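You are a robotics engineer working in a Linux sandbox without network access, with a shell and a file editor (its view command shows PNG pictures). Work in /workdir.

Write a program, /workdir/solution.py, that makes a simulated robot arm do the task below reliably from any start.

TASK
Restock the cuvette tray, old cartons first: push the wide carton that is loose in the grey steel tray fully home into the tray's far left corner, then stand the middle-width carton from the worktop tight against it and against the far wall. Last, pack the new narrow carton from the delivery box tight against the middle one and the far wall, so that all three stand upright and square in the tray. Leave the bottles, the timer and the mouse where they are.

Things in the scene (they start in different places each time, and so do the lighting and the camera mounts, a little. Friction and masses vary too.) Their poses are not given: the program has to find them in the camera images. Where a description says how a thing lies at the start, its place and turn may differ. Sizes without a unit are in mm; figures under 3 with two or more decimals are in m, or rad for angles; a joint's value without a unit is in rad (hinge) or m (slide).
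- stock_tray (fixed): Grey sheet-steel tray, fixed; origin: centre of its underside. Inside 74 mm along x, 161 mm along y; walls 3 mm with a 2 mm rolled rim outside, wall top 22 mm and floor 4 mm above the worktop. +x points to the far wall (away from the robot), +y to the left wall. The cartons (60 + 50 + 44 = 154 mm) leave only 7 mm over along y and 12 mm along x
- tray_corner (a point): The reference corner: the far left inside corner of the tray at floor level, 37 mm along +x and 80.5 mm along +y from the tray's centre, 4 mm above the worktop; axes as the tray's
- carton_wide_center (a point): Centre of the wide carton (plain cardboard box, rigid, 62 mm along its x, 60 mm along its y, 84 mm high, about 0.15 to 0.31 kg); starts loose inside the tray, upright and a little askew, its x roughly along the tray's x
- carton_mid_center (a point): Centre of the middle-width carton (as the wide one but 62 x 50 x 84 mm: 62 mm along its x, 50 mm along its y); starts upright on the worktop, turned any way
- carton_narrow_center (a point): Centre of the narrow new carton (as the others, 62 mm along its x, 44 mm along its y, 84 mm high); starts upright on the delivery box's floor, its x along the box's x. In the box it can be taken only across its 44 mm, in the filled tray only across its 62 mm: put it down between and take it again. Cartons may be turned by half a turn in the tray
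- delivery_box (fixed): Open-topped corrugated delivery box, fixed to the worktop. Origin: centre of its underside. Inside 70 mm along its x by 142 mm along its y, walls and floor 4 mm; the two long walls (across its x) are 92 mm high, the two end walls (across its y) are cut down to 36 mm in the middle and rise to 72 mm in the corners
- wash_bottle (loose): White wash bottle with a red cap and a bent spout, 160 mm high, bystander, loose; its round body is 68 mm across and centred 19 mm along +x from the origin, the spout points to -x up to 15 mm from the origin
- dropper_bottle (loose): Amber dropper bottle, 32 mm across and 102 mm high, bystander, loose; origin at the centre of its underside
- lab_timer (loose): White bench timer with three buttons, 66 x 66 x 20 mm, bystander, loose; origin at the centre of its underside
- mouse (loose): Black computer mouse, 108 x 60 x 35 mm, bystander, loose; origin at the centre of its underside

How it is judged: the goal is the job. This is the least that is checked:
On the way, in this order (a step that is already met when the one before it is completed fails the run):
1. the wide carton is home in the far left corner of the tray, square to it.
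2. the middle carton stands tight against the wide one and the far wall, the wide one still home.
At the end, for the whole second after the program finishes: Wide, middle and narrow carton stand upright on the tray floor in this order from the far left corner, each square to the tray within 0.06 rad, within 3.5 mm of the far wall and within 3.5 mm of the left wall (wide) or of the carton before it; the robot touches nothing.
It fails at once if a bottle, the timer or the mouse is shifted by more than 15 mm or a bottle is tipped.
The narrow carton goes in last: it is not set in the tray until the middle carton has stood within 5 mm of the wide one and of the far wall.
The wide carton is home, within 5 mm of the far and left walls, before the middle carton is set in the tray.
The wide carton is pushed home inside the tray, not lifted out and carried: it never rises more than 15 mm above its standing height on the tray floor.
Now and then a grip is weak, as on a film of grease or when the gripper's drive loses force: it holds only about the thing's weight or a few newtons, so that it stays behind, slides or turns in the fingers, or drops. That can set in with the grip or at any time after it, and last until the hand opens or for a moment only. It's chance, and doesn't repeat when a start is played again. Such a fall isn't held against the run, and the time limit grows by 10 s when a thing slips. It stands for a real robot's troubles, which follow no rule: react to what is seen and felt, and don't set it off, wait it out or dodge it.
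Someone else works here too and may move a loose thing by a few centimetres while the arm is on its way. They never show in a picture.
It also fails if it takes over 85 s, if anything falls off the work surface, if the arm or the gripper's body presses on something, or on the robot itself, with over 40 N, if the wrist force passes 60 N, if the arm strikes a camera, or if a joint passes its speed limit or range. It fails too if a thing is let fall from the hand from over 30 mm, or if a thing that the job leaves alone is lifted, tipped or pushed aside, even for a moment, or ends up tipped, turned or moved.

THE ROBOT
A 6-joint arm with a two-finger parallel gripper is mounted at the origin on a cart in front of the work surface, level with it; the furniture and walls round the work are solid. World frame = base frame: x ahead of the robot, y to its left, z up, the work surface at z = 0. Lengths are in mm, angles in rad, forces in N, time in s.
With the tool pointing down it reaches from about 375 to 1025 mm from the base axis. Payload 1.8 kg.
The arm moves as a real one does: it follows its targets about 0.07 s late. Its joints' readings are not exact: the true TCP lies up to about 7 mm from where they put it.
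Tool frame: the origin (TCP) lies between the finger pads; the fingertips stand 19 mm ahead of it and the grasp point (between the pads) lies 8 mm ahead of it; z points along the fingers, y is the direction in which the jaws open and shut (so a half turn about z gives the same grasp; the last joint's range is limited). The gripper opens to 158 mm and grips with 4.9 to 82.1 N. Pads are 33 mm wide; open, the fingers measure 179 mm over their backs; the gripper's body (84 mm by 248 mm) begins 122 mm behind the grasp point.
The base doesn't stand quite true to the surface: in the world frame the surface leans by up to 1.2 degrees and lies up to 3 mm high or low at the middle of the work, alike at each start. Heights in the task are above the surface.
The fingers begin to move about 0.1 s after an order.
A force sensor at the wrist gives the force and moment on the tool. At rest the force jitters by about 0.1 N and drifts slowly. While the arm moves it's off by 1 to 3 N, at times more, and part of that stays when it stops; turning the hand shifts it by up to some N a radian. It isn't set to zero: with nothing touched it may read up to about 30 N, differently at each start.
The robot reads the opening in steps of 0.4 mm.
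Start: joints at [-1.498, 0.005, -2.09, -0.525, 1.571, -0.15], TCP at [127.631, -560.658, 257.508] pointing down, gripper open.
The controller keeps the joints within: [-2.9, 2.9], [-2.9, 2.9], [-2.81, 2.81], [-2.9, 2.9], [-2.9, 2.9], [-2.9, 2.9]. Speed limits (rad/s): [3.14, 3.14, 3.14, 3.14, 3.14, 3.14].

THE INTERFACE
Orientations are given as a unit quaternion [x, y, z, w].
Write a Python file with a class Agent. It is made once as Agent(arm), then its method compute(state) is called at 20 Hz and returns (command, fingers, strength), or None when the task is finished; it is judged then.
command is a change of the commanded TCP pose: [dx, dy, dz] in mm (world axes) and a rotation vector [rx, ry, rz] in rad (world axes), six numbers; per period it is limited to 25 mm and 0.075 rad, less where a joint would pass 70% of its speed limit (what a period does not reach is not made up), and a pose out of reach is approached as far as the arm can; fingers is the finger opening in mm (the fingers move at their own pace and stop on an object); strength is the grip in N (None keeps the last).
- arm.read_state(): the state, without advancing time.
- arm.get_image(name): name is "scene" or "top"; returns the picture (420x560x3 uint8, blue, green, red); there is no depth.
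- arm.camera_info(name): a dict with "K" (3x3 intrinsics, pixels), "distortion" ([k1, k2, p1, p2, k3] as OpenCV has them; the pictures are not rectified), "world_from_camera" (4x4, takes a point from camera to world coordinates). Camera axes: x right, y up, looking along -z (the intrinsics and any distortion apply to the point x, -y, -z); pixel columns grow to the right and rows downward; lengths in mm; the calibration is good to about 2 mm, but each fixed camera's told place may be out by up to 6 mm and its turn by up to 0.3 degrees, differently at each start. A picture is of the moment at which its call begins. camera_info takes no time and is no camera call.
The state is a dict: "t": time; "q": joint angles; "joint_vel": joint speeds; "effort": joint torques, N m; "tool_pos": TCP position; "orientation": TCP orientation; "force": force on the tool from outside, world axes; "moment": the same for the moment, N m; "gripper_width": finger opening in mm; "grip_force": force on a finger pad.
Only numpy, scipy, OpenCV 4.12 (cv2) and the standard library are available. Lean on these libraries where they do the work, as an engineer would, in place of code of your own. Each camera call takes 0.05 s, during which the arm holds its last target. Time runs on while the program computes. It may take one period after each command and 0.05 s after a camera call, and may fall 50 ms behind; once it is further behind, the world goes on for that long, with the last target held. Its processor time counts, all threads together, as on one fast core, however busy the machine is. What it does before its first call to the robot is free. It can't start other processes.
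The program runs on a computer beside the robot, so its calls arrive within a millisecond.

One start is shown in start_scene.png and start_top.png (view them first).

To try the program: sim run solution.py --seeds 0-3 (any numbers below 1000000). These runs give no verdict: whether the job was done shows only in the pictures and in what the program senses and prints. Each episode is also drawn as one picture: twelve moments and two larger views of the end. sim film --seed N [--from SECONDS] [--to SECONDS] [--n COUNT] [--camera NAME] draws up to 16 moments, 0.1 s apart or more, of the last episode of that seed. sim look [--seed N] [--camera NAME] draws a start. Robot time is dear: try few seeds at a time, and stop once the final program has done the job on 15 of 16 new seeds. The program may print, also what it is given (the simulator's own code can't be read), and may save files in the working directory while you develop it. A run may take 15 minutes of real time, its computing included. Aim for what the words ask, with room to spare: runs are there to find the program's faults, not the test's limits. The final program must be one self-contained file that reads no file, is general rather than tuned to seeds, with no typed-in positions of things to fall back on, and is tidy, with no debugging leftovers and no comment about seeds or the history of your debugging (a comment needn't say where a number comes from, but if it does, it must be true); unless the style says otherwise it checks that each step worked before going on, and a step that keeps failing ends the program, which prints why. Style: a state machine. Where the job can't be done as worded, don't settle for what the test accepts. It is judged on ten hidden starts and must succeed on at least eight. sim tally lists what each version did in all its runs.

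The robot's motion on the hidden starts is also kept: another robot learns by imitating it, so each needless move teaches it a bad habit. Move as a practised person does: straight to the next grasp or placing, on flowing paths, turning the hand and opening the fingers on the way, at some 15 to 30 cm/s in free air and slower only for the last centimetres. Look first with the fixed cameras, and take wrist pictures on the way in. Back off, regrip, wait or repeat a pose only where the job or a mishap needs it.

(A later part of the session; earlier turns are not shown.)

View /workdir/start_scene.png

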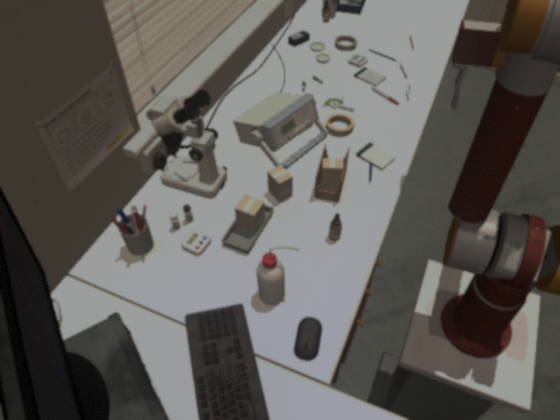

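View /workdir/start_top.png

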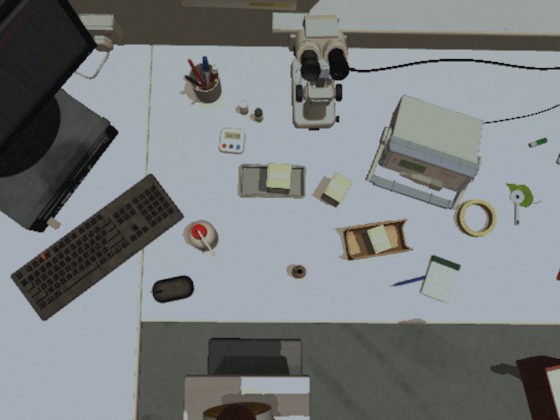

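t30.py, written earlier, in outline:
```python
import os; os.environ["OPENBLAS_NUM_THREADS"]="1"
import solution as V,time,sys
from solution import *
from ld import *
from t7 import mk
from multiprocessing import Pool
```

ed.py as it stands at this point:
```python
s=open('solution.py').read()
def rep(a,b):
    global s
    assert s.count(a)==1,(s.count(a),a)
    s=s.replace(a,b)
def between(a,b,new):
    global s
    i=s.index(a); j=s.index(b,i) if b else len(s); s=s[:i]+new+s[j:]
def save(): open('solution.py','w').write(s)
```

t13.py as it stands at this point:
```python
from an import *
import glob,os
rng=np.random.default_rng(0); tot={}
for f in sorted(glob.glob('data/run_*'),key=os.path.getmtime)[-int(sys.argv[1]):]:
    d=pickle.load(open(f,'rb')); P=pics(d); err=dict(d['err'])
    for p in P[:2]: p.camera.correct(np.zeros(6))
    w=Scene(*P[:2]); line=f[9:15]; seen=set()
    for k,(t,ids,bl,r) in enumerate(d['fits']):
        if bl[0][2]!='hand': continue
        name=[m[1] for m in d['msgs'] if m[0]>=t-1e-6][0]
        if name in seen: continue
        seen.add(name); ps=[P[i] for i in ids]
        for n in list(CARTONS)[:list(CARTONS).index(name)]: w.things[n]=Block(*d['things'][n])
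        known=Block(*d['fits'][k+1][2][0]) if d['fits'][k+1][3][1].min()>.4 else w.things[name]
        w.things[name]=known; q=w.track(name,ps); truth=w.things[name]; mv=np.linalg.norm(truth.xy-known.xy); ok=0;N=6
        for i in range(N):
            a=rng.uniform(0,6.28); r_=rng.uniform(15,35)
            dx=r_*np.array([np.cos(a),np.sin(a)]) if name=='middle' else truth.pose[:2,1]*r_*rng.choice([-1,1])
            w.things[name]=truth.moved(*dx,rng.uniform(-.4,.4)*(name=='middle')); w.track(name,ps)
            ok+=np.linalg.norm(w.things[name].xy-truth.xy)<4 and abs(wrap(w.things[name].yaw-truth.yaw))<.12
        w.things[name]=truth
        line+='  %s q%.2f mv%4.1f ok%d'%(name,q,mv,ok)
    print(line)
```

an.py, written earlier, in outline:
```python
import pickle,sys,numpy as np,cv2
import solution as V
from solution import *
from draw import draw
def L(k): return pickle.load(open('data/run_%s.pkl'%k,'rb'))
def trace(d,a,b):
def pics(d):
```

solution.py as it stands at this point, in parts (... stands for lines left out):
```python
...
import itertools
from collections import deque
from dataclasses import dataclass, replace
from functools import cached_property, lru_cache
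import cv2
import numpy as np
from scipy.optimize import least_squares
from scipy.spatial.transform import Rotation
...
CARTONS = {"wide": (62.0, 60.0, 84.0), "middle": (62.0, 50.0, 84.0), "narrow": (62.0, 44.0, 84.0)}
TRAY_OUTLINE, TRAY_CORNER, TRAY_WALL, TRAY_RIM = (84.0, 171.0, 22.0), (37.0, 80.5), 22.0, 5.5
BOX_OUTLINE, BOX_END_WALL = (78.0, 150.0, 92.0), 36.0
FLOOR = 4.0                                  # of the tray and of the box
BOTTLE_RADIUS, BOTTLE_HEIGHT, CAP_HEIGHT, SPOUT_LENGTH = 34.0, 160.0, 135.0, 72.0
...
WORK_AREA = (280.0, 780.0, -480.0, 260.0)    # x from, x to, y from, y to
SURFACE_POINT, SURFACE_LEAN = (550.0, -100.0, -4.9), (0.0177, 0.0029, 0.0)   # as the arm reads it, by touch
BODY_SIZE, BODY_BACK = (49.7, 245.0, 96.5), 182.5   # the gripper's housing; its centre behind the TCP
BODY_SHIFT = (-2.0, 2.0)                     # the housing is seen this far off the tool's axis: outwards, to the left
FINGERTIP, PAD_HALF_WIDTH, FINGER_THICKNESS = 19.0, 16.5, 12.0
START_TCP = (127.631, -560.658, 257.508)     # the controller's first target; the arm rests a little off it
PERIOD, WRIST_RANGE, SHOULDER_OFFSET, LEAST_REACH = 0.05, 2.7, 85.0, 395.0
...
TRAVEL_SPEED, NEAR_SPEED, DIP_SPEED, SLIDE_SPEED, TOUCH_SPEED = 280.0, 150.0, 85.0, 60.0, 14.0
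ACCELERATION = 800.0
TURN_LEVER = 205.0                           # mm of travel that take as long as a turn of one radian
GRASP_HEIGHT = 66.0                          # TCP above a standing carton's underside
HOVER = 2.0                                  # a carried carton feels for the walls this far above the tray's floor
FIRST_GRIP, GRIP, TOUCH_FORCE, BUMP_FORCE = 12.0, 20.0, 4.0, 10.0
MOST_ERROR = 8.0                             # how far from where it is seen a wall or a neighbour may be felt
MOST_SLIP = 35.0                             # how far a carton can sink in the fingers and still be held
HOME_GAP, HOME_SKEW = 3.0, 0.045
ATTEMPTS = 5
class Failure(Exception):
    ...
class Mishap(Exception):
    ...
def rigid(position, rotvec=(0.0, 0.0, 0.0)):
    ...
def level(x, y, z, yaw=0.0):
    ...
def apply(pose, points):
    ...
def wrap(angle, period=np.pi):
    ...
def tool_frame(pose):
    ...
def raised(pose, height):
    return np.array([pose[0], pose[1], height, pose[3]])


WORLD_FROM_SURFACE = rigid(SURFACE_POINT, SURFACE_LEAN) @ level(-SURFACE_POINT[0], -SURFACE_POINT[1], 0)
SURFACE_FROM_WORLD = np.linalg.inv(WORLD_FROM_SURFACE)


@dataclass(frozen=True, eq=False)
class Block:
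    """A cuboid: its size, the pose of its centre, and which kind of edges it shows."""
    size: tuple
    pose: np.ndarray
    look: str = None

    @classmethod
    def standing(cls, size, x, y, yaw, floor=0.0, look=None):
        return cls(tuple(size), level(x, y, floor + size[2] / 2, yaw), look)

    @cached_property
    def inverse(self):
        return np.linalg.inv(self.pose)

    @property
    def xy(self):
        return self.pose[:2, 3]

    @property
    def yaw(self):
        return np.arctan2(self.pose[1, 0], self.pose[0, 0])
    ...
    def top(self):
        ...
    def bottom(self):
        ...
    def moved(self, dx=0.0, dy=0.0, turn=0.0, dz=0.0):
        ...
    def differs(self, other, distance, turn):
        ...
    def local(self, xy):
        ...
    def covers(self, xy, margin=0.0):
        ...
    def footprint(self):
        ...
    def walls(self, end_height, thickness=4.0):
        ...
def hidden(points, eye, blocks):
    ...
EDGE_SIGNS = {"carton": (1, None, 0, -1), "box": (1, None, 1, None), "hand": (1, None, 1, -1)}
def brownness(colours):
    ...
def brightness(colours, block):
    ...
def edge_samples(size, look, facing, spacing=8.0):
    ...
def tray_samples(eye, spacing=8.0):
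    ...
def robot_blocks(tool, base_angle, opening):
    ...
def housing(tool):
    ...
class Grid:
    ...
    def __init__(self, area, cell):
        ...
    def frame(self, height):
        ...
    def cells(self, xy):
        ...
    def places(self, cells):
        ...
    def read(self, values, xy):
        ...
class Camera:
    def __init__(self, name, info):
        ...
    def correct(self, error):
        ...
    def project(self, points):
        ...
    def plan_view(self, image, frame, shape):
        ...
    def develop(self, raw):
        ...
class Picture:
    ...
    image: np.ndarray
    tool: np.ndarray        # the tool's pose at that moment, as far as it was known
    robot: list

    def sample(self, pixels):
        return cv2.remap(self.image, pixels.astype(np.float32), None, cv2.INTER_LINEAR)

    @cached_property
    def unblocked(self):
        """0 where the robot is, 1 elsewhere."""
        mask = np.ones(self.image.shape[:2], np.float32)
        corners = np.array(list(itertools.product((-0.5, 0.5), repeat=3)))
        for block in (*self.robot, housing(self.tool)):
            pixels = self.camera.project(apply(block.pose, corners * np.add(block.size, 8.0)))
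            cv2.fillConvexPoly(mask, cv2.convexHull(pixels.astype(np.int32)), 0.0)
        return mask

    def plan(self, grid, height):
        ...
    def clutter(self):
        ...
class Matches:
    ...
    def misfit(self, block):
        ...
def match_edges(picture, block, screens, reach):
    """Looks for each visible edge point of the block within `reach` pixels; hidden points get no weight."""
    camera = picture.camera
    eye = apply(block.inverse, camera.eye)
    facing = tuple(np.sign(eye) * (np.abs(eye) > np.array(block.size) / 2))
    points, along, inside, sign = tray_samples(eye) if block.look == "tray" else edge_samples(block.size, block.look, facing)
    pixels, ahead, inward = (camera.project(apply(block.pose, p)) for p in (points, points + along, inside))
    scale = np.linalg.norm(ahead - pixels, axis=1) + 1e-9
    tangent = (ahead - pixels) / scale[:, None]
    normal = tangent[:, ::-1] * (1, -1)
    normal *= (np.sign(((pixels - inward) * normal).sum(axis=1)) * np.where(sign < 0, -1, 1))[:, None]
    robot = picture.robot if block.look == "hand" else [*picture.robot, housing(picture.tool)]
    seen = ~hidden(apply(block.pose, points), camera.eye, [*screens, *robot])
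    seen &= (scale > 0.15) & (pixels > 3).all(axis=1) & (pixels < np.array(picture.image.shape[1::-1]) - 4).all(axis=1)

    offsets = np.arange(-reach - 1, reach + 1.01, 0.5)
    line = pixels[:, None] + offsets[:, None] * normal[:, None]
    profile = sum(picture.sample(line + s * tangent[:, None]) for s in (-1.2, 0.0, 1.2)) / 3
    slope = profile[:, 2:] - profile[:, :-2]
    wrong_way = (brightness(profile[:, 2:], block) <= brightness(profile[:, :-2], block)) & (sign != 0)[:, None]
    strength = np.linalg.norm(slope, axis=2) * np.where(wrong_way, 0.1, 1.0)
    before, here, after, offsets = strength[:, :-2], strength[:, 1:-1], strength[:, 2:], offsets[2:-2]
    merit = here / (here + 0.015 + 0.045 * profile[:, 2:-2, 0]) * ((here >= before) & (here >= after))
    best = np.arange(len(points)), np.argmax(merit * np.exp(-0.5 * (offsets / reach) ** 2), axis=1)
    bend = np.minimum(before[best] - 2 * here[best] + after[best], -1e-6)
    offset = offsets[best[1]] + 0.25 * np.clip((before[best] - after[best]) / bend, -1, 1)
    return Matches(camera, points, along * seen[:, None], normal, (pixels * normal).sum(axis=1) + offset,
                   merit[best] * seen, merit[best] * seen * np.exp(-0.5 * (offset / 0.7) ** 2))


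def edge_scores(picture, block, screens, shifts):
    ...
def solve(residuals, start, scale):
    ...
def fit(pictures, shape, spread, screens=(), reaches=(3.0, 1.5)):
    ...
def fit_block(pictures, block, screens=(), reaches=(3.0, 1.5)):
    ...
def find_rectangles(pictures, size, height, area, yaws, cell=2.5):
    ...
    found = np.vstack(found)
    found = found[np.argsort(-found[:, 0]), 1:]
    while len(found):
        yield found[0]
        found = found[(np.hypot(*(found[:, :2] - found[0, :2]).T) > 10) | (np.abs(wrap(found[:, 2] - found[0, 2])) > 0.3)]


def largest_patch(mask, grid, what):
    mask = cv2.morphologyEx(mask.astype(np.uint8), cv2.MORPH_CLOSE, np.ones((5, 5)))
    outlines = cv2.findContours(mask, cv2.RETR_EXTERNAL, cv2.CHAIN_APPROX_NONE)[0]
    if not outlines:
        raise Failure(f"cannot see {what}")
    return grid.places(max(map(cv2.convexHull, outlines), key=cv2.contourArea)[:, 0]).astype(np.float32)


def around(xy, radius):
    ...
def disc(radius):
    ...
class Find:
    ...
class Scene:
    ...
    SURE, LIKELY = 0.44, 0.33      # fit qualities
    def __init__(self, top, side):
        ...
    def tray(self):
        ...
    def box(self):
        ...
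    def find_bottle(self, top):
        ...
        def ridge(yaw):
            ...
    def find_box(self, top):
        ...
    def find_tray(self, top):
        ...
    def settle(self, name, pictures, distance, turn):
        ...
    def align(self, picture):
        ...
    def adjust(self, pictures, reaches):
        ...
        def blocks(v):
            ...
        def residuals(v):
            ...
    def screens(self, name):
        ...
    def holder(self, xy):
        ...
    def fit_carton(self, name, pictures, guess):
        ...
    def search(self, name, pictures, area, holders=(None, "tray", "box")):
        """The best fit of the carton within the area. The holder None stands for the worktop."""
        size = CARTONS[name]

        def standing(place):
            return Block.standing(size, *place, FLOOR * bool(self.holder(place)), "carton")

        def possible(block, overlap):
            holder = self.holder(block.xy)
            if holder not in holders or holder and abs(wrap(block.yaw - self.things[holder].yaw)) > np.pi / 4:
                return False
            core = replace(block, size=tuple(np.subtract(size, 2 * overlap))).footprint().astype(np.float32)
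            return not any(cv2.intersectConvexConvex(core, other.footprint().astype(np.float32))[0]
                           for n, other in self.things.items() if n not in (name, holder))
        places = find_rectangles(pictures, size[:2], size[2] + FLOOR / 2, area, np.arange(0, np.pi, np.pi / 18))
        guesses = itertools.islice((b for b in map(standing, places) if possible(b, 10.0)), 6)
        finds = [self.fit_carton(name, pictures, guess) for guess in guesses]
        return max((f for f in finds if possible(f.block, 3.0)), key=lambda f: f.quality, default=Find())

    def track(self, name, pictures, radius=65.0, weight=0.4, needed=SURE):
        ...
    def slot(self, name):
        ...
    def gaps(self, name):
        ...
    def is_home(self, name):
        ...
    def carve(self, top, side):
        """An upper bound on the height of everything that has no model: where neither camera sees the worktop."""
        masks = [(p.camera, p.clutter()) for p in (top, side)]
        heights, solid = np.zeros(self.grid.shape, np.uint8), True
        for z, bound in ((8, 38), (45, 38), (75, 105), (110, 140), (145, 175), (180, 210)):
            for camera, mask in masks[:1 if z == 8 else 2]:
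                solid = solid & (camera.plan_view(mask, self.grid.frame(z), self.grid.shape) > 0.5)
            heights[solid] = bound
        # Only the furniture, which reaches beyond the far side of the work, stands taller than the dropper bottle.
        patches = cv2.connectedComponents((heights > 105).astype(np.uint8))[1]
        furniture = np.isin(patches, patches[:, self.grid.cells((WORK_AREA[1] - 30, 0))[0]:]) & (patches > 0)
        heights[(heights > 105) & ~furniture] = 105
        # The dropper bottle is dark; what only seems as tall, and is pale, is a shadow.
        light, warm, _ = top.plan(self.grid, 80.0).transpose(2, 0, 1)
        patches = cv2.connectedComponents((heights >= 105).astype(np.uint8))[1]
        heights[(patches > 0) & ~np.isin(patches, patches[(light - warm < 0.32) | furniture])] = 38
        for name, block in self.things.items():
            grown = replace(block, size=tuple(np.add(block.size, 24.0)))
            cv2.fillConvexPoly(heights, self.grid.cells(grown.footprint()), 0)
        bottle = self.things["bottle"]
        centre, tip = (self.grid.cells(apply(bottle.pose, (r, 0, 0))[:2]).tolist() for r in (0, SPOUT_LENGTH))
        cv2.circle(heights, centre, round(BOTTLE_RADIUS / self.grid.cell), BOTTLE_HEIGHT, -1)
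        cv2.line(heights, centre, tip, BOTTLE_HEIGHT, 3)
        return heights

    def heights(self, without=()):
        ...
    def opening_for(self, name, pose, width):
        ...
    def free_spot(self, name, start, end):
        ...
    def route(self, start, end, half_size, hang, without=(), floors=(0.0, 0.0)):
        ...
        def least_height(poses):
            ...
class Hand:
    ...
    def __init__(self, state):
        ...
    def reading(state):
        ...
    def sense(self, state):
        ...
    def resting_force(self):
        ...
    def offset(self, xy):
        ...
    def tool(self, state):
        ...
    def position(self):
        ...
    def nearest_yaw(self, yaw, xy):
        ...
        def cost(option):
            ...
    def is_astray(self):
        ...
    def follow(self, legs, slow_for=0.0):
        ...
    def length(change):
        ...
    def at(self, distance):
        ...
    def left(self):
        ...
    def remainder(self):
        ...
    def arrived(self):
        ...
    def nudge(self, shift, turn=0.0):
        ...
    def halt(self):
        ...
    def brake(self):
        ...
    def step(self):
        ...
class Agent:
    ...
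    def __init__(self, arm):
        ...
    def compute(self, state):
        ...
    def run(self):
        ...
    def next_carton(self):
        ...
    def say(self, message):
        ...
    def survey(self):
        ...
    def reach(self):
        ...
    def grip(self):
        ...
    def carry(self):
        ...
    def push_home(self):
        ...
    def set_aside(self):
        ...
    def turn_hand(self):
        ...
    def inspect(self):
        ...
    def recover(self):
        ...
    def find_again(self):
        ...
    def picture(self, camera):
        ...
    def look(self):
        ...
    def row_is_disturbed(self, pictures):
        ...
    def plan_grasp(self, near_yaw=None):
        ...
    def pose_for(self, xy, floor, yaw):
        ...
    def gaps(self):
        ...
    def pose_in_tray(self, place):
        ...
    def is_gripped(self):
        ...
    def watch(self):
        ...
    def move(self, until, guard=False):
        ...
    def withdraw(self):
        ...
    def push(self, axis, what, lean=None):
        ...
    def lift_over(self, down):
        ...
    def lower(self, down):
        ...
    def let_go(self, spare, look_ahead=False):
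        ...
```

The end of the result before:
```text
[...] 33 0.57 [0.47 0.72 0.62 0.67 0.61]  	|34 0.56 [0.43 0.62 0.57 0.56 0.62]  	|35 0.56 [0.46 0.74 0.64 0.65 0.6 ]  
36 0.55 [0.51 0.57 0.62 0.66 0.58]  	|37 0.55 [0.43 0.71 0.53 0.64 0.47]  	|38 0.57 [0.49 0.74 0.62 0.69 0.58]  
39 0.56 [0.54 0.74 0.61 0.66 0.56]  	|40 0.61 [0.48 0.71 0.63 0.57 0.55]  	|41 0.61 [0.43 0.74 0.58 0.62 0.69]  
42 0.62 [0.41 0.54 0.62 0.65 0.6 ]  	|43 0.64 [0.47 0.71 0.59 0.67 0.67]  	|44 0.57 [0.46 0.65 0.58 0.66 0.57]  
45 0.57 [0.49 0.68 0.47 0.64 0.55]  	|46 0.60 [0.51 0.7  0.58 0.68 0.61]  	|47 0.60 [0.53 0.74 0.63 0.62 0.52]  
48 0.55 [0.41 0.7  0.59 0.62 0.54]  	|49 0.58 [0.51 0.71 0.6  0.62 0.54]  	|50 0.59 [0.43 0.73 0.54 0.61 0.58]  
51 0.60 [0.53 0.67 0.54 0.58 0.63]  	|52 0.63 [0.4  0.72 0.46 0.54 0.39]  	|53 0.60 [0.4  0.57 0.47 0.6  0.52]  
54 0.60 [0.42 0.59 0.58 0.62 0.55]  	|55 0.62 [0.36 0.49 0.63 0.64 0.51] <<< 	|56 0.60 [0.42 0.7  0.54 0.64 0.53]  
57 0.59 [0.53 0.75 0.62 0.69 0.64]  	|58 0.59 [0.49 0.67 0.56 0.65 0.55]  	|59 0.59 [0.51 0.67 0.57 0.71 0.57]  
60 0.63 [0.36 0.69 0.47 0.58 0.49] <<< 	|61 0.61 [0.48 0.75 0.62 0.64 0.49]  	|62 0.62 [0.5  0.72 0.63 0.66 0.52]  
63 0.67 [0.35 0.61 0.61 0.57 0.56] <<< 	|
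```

```bash
cd /workdir && cat > t34.py <<'E'
from t30 import *
def one(s):
    pics=mk(load(s)); w=Scene(*pics); r=[s]
    pts=np.array([(x,y,42) for x in(-22,22) for y in(-12,0,12)])
    for n in ('middle','narrow'):
        for p in pics: r+=list(np.median(p.sample(p.camera.project(apply(w.things[n].pose,pts))[None])[0],axis=0)[:2])
    # best wrong candidate
    true=w.things['middle']; w.things['x']=true; f=w.search('middle',pics,WORK_AREA,(None,)); del w.things['x']
    r+=[f.quality,*(np.median(pics[0].sample(pics[0].camera.project(apply(f.block.pose,pts))[None])[0],axis=0)[:2] if f.block else (0,0))]
    return r
R=np.array(Pool(4).map(one,range(64))); print(R[:,1:].min(0)); print(np.percentile(R[:,1:],10,axis=0)); print(R[:,1:].max(0)); print(R[R[:,9]>.27][:,[0,9,10,11]]); print(R[(R[:,[2,4]].min(1)<.08)])
E
python3 t34.py
```

```text
[ 0.52  0.08  0.47  0.12  0.74  0.14  0.7   0.18  0.19  0.14 -0.08]
[ 0.81  0.18  0.75  0.19  0.79  0.19  0.73  0.19  0.2   0.28 -0.01]
[0.97 0.42 0.9  0.45 0.97 0.41 0.9  0.46 0.34 1.07 0.15]
[[20.    0.33  0.44 -0.  ]
 [25.    0.28  0.9  -0.06]
 [30.    0.27  0.82 -0.  ]
 [42.    0.3   0.69  0.02]
 [57.    0.28  0.16  0.04]
 [60.    0.34  0.77  0.15]]
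[[20.    0.52  0.08  0.47  0.12  0.79  0.16  0.86  0.22  0.33  0.44 -0.  ]]
```

```bash
cd /workdir && cat > e38.py <<'E'
from ed import *
rep('''def largest_patch(''','''def is_cardboard(pictures, block):
    """Whether the block's top, on both sides of the tape, is as light and as warm as a carton's."""
    points = apply(block.pose, [(x, y, block.size[2] / 2) for x in (-22, 22) for y in (-12, 0, 12)])
    colours = np.vstack([p.sample(p.camera.project(points)[None])[0][~hidden(points, p.camera.eye, p.whole_robot)]
                         for p in pictures])
    return len(colours) > 0 and (np.median(colours, axis=0)[:2] > (0.25, 0.04)).all()


def largest_patch(''')
rep('''    @cached_property
    def unblocked(self):''','''    @cached_property
    def whole_robot(self):
        return [*self.robot, housing(self.tool)]

    @cached_property
    def unblocked(self):''')
rep("for block in (*self.robot, housing(self.tool)):","for block in self.whole_robot:")
rep("[*picture.robot, housing(picture.tool)]","picture.whole_robot")
rep("""            return not any(cv2.intersectConvexConvex(core, other.footprint().astype(np.float32))[0]
                           for n, other in self.things.items() if n not in (name, holder))
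""","""            return is_cardboard(pictures, block) and not any(
                cv2.intersectConvexConvex(core, other.footprint().astype(np.float32))[0]
                for n, other in self.things.items() if n not in (name, holder))
""")
rep("guesses = itertools.islice((b for b in map(standing, places) if possible(b, 10.0)), 6)","guesses = [b for b in map(standing, itertools.islice(places, 40)) if possible(b, 10.0)][:5]")
save()
E
python3 e38.py; python3 t30.py 0 64 | grep -E '<<<|^(20|25) '; python3 t13.py 12
cat > t35.py <<'E'
from t30 import *
def one(s):
    d=load(s); pics=mk(d); w=Scene(*pics); mid=w.things['middle']; slot=apply(w.tray.pose,(6,-50,0))
    H=w.heights(); c=pics[0].camera
    raw=cv2.remap(d['top'][1][0],*c.maps,cv2.INTER_LINEAR); im=c.plan_view(raw,w.grid.frame(0.)@np.diag([.5,.5,1,1]),tuple(2*np.array(w.grid.shape)))
    B=cv2.resize(w.bystanders,None,fx=2,fy=2,interpolation=0); col=cv2.applyColorMap(B,cv2.COLORMAP_TURBO); im[B>0]=im[B>0]*.55+col[B>0]*.45
    r=w.route(np.r_[mid.xy,66,mid.yaw+np.pi/2],np.r_[apply(w.tray.pose,(0,-34.5,0))[:2],70,mid.yaw+np.pi/2+wrap(w.tray.yaw-mid.yaw)],(25,43),71,('middle',),(91,100))
    op=w.opening_for('middle',np.r_[mid.xy,66,mid.yaw+np.pi/2],62)
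    del w.things['middle']
    try: sp=w.free_spot('narrow',w.box.xy,slot); cv2.circle(im,(2*w.grid.cells(sp)).tolist(),20,(0,0,0),1); det=np.linalg.norm(sp-w.box.xy)+np.linalg.norm(sp-slot[:2])-np.linalg.norm(w.box.xy-slot[:2])
    except Failure: det=-1
    cv2.polylines(im,[2*w.grid.cells(r[:,:2])],False,(255,0,255))
    im=im.transpose(1,0,2)[::-1,::-1][50:310,25:415].copy(); cv2.putText(im,str(s),(3,20),0,.7,(0,0,255),2)
    return '%d det%d z%d op%d'%(s,det,r[:,2].max(),op),im
R=Pool(4).map(one,range(16,64)); print('; '.join(r[0] for r in R)); out=[r[1] for r in R]
for k in range(0,len(out),25):
    o=out[k:k+25]; o+=[o[0]*0]*(-len(o)%5)
    cv2.imwrite('z%d.png'%(k//25),cv2.vconcat([cv2.hconcat(o[i:i+5]) for i in range(0,len(o),5)]))
E
python3 t35.py
```

View /workdir/z0.png

View /workdir/z1.png

```text
20 0.54 [0.44 0.69 0.44 0.53 0.5 ]  
25 0.53 [0.49 0.63 0.54 0.59 0.47]  
30 0.59 [0.35 0.61 0.58 0.59 0.53] <<< 
55 0.57 [0.36 0.49 0.63 0.64 0.51] <<< 
60 0.57 [0.36 0.69 0.47 0.58 0.49] <<< 
63 0.56 [0.35 0.61 0.61 0.57 0.56] <<< 
404594  wide q0.40 mv 0.0 ok6  middle q0.58 mv 0.0 ok6  narrow q0.44 mv 0.0 ok6
392914  wide q0.47 mv 0.0 ok6  middle q0.53 mv 0.0 ok6  narrow q0.43 mv 0.0 ok5
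391742  wide q0.36 mv 0.0 ok6  middle q0.53 mv 0.1 ok6  narrow q0.41 mv 0.0 ok6
389586  wide q0.51 mv 0.0 ok6  middle q0.60 mv22.3 ok6  narrow q0.45 mv 0.0 ok6
389437  wide q0.59 mv 0.0 ok6  middle q0.60 mv 0.0 ok6  narrow q0.41 mv 0.0 ok4
395505  wide q0.54 mv 0.0 ok6  middle q0.61 mv 0.0 ok6  narrow q0.46 mv 0.0 ok6
396572  wide q0.54 mv 0.0 ok6  middle q0.60 mv 0.0 ok6  narrow q0.47 mv 0.0 ok6
412665  wide q0.52 mv 0.0 ok6  middle q0.60 mv 0.1 ok6  narrow q0.49 mv 0.0 ok6
386496  wide q0.44 mv 0.0 ok6  middle q0.48 mv 0.0 ok6  narrow q0.58 mv 0.1 ok6
415751  wide q0.44 mv 0.0 ok0  middle q0.57 mv 5.0 ok6  narrow q0.44 mv 0.0 ok0
397007  wide q0.51 mv 0.0 ok6  middle q0.48 mv 0.1 ok6  narrow q0.50 mv 0.1 ok6
422013  wide q0.42 mv 0.0 ok6  middle q0.50 mv 4.8 ok0
16 det0 z211 op98; 17 det44 z183 op98; 18 det0 z198 op98; 19 det90 z194 op98; 20 det387 z227 op76; 21 det212 z211 op98; 22 det165 z187 op98; 23 det357 z230 op76; 24 det0 z187 op98; 25 det404 z230 op76; 26 det0 z187 op98; 27 det1 z211 op98; 28 det11 z211 op98; 29 det54 z211 op98; 30 det11 z230 op98; 31 det102 z211 op98; 32 det34 z176 op98; 33 det41 z225 op76; 34 det2 z225 op76; 35 det24 z180 op98; 36 det30 z211 op98; 37 det0 z189 op98; 38 det72 z190 op98; 39 det40 z187 op98; 40 det39 z211 op76; 41 det0 z187 op98; 42 det0 z227 op98; 43 det3 z230 op98; 44 det10 z233 op98; 45 det1 z230 op98; 46 det101 z187 op98; 47 det49 z203 op98; 48 det20 z214 op98; 49 det18 z186 op98; 50 det11 z197 op98; 51 det170 z187 op98; 52 det3 z230 op98; 53 det9 z280 op98; 54 det0 z198 op98; 55 det15 z211 op98; 56 det70 z236 op98; 57 det45 z183 op98; 58 det23 z187 op98; 59 det24 z203 op98; 60 det80 z230 op98; 61 det7 z203 op98; 62 det47 z210 op90; 63 det0 z187 op98
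```

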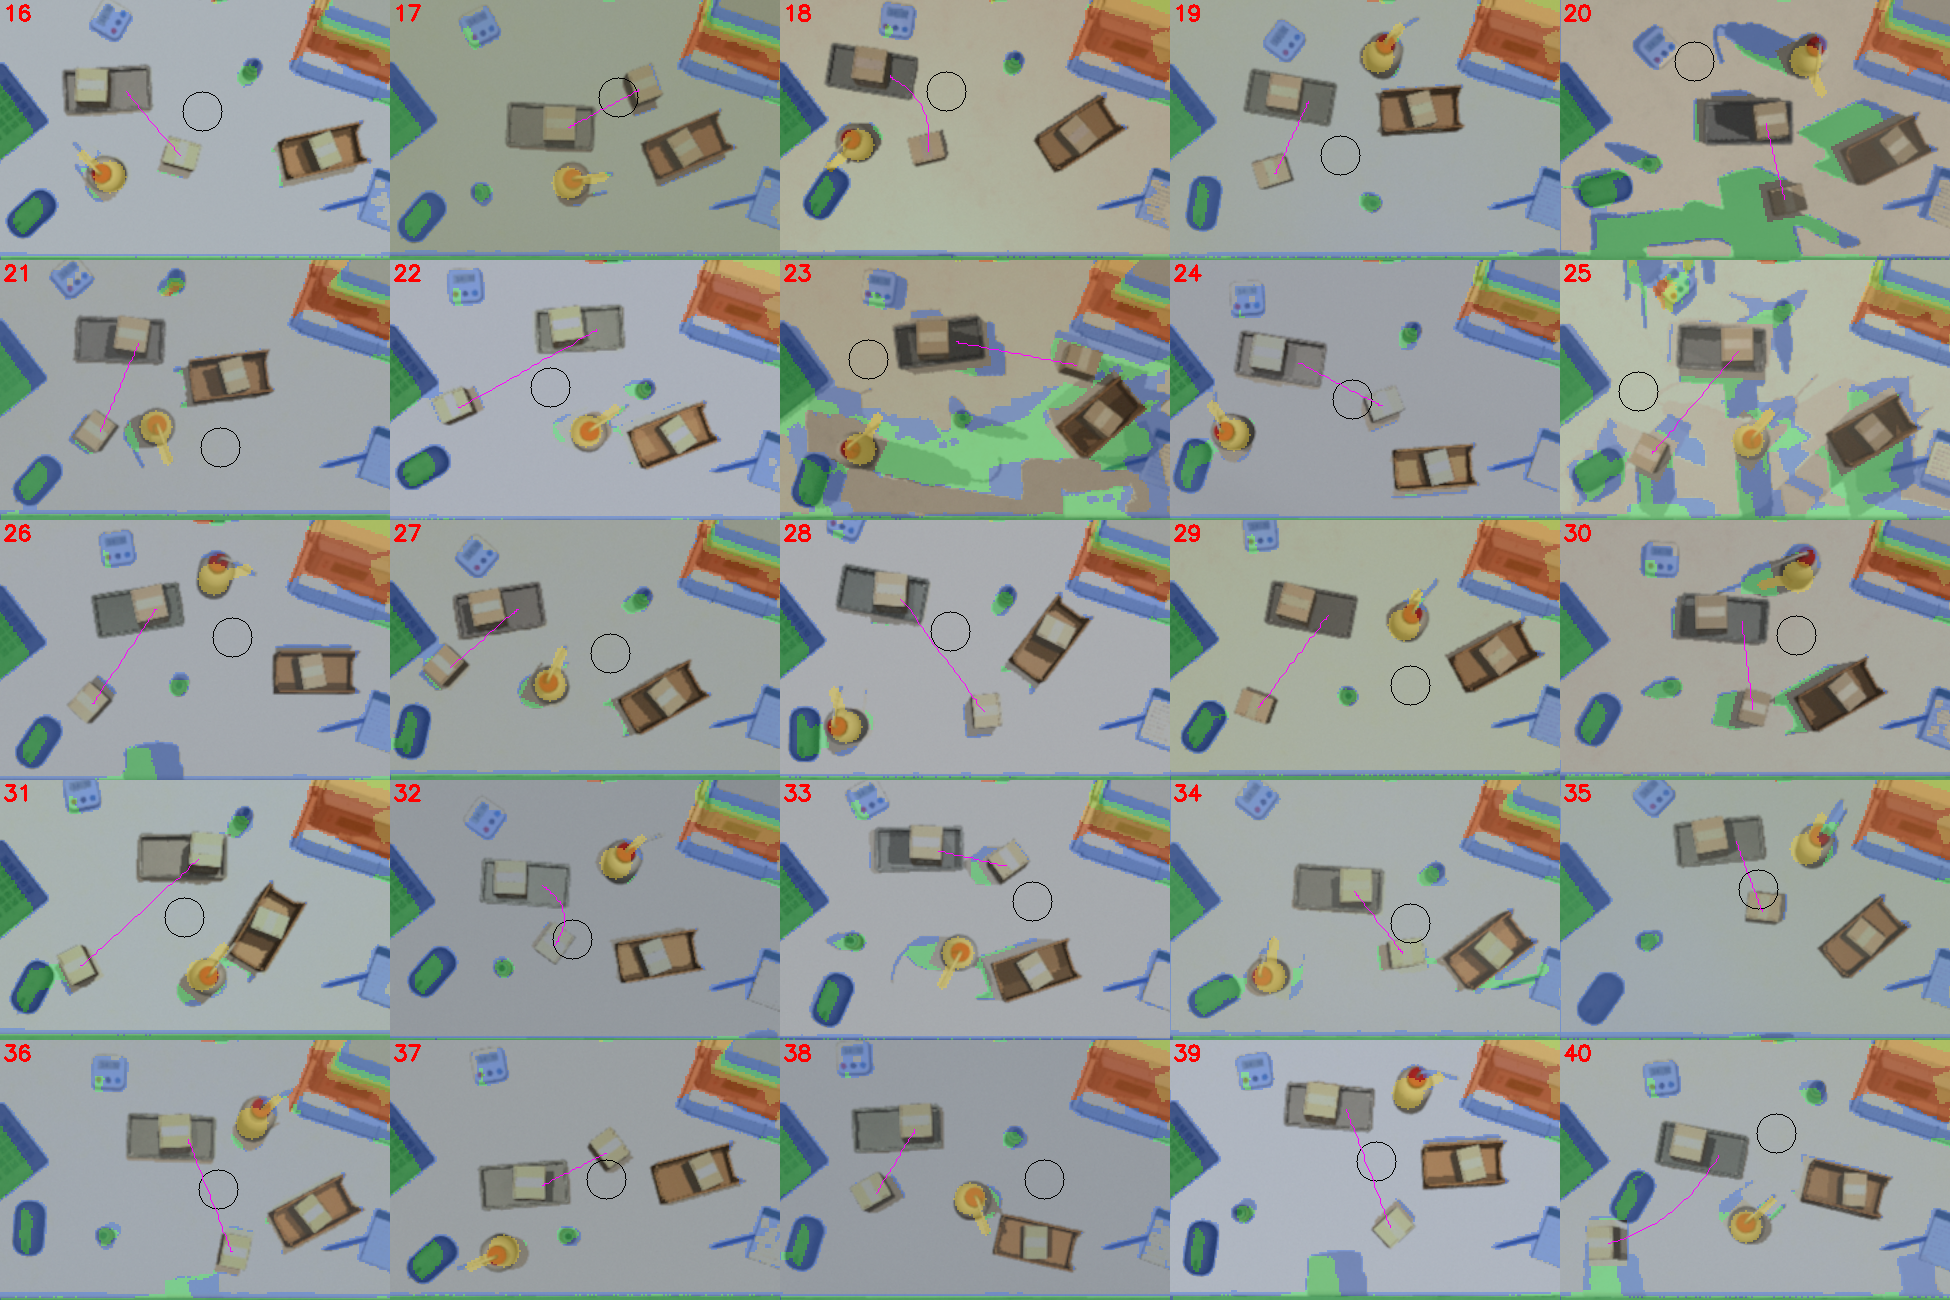

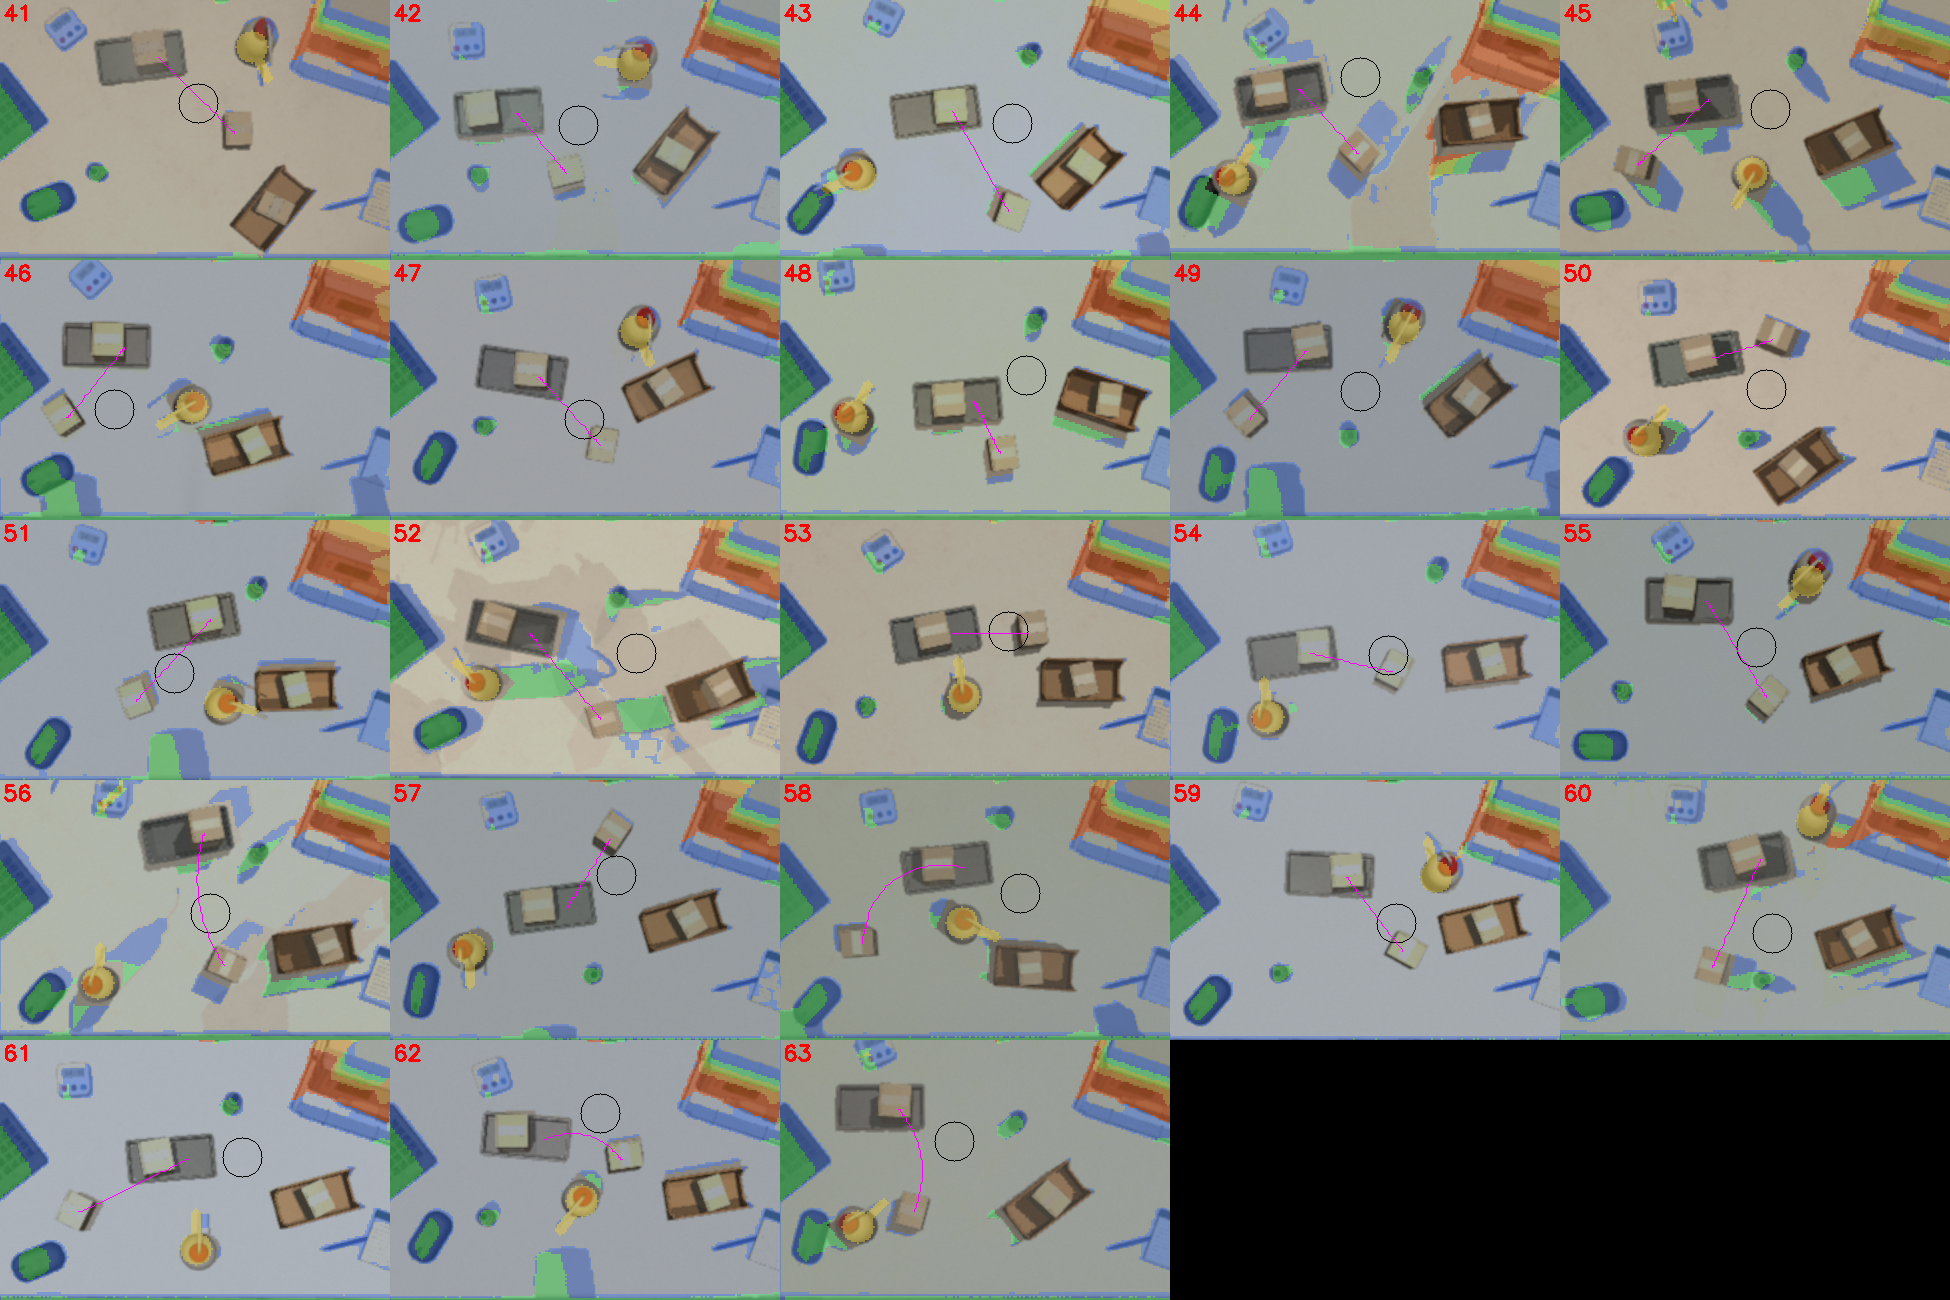

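```bash
cd /workdir && cat > e39.py <<'E'
from ed import *
rep("""        patches = cv2.connectedComponents((heights >= 105).astype(np.uint8))[1]
        heights[(patches > 0) & ~np.isin(patches, patches[(light - warm < 0.32) | furniture])] = 38
""","""        dark = cv2.dilate(((light - warm < 0.32) & (heights == 105)).astype(np.uint8), disc(6)) > 0
        tall = cv2.dilate(furniture.astype(np.uint8), disc(6)) > 0
        heights[(heights == 105) & ~dark & ~tall] = 38
""")
save()
E
python3 e39.py; python3 t35.py; cat > t36.py <<'E'
from an import *
d=L(415751); P=pics(d); t,ids,bl,r=[f for f in d['fits'] if f[0]>1 and f[2][0][2]=='carton'][0]; b=Block(*bl[0])
pts=apply(b.pose,[(x,y,42) for x in(-22,22) for y in(-12,0,12)])
for i in ids: p=P[i]; print(hidden(pts,p.camera.eye,p.whole_robot),p.sample(p.camera.project(pts)[None])[0][:,:2].T.round(2).tolist())
w=Scene.__new__(Scene); w.things={n:Block(*x) for n,x in d['things'].items() if n in('tray','box','bottle')}; w.things['wide']=b
print(r,w.search('wide',[P[i] for i in ids],around(b.xy,65)))
E
python3 t36.py
```

View /workdir/z0.png

```text
16 det0 z211 op98; 17 det44 z183 op98; 18 det0 z198 op98; 19 det90 z194 op98; 20 det258 z182 op98; 21 det212 z187 op98; 22 det200 z187 op98; 23 det357 z211 op76; 24 det0 z187 op98; 25 det349 z211 op98; 26 det0 z187 op98; 27 det1 z211 op98; 28 det11 z211 op98; 29 det54 z211 op98; 30 det11 z186 op98; 31 det102 z211 op98; 32 det34 z176 op98; 33 det41 z225 op76; 34 det2 z209 op76; 35 det24 z180 op98; 36 det7 z211 op98; 37 det0 z189 op98; 38 det72 z190 op98; 39 det40 z187 op98; 40 det39 z211 op76; 41 det0 z187 op98; 42 det0 z227 op98; 43 det3 z230 op98; 44 det10 z210 op98; 45 det1 z230 op98; 46 det101 z187 op98; 47 det49 z203 op98; 48 det20 z214 op98; 49 det18 z186 op98; 50 det11 z197 op98; 51 det170 z187 op98; 52 det3 z172 op98; 53 det9 z280 op98; 54 det0 z198 op98; 55 det14 z211 op98; 56 det63 z236 op98; 57 det45 z183 op98; 58 det23 z187 op98; 59 det24 z203 op98; 60 det80 z236 op98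; 61 det7 z203 op98; 62 det47 z210 op98; 63 det0 z187 op98
[ True  True  True  True  True  True] [[0.6000000238418579, 0.49000000953674316, 0.4000000059604645, 0.6200000047683716, 0.6100000143051147, 0.5799999833106995], [0.6800000071525574, 0.44999998807907104, 0.23999999463558197, 0.6899999976158142, 0.6899999976158142, 0.47999998927116394]]
[False False False False False False] [[0.4000000059604645, 0.5099999904632568, 0.5099999904632568, 0.5099999904632568, 0.5099999904632568, 0.800000011920929], [0.10999999940395355, 0.14000000059604645, 0.15000000596046448, 0.14000000059604645, 0.14000000059604645, 0.2199999988079071]]
(array([-0.1,  0.2,  0. ]), array([0.6, 0.4]), 62) Find(block=Block(size=(62.0, 60.0, 84.0), pose=array([[  1. ,  -0.2,   0. , 667. ],
       [  0.2,   1. ,   0. ,  37.5],
       [  0. ,   0. ,   1. ,  46. ],
       [  0. ,   0. ,   0. ,   1. ]]), look='carton'), quality=np.float64(0.4367058748800522), view=np.float64(0.0))
```

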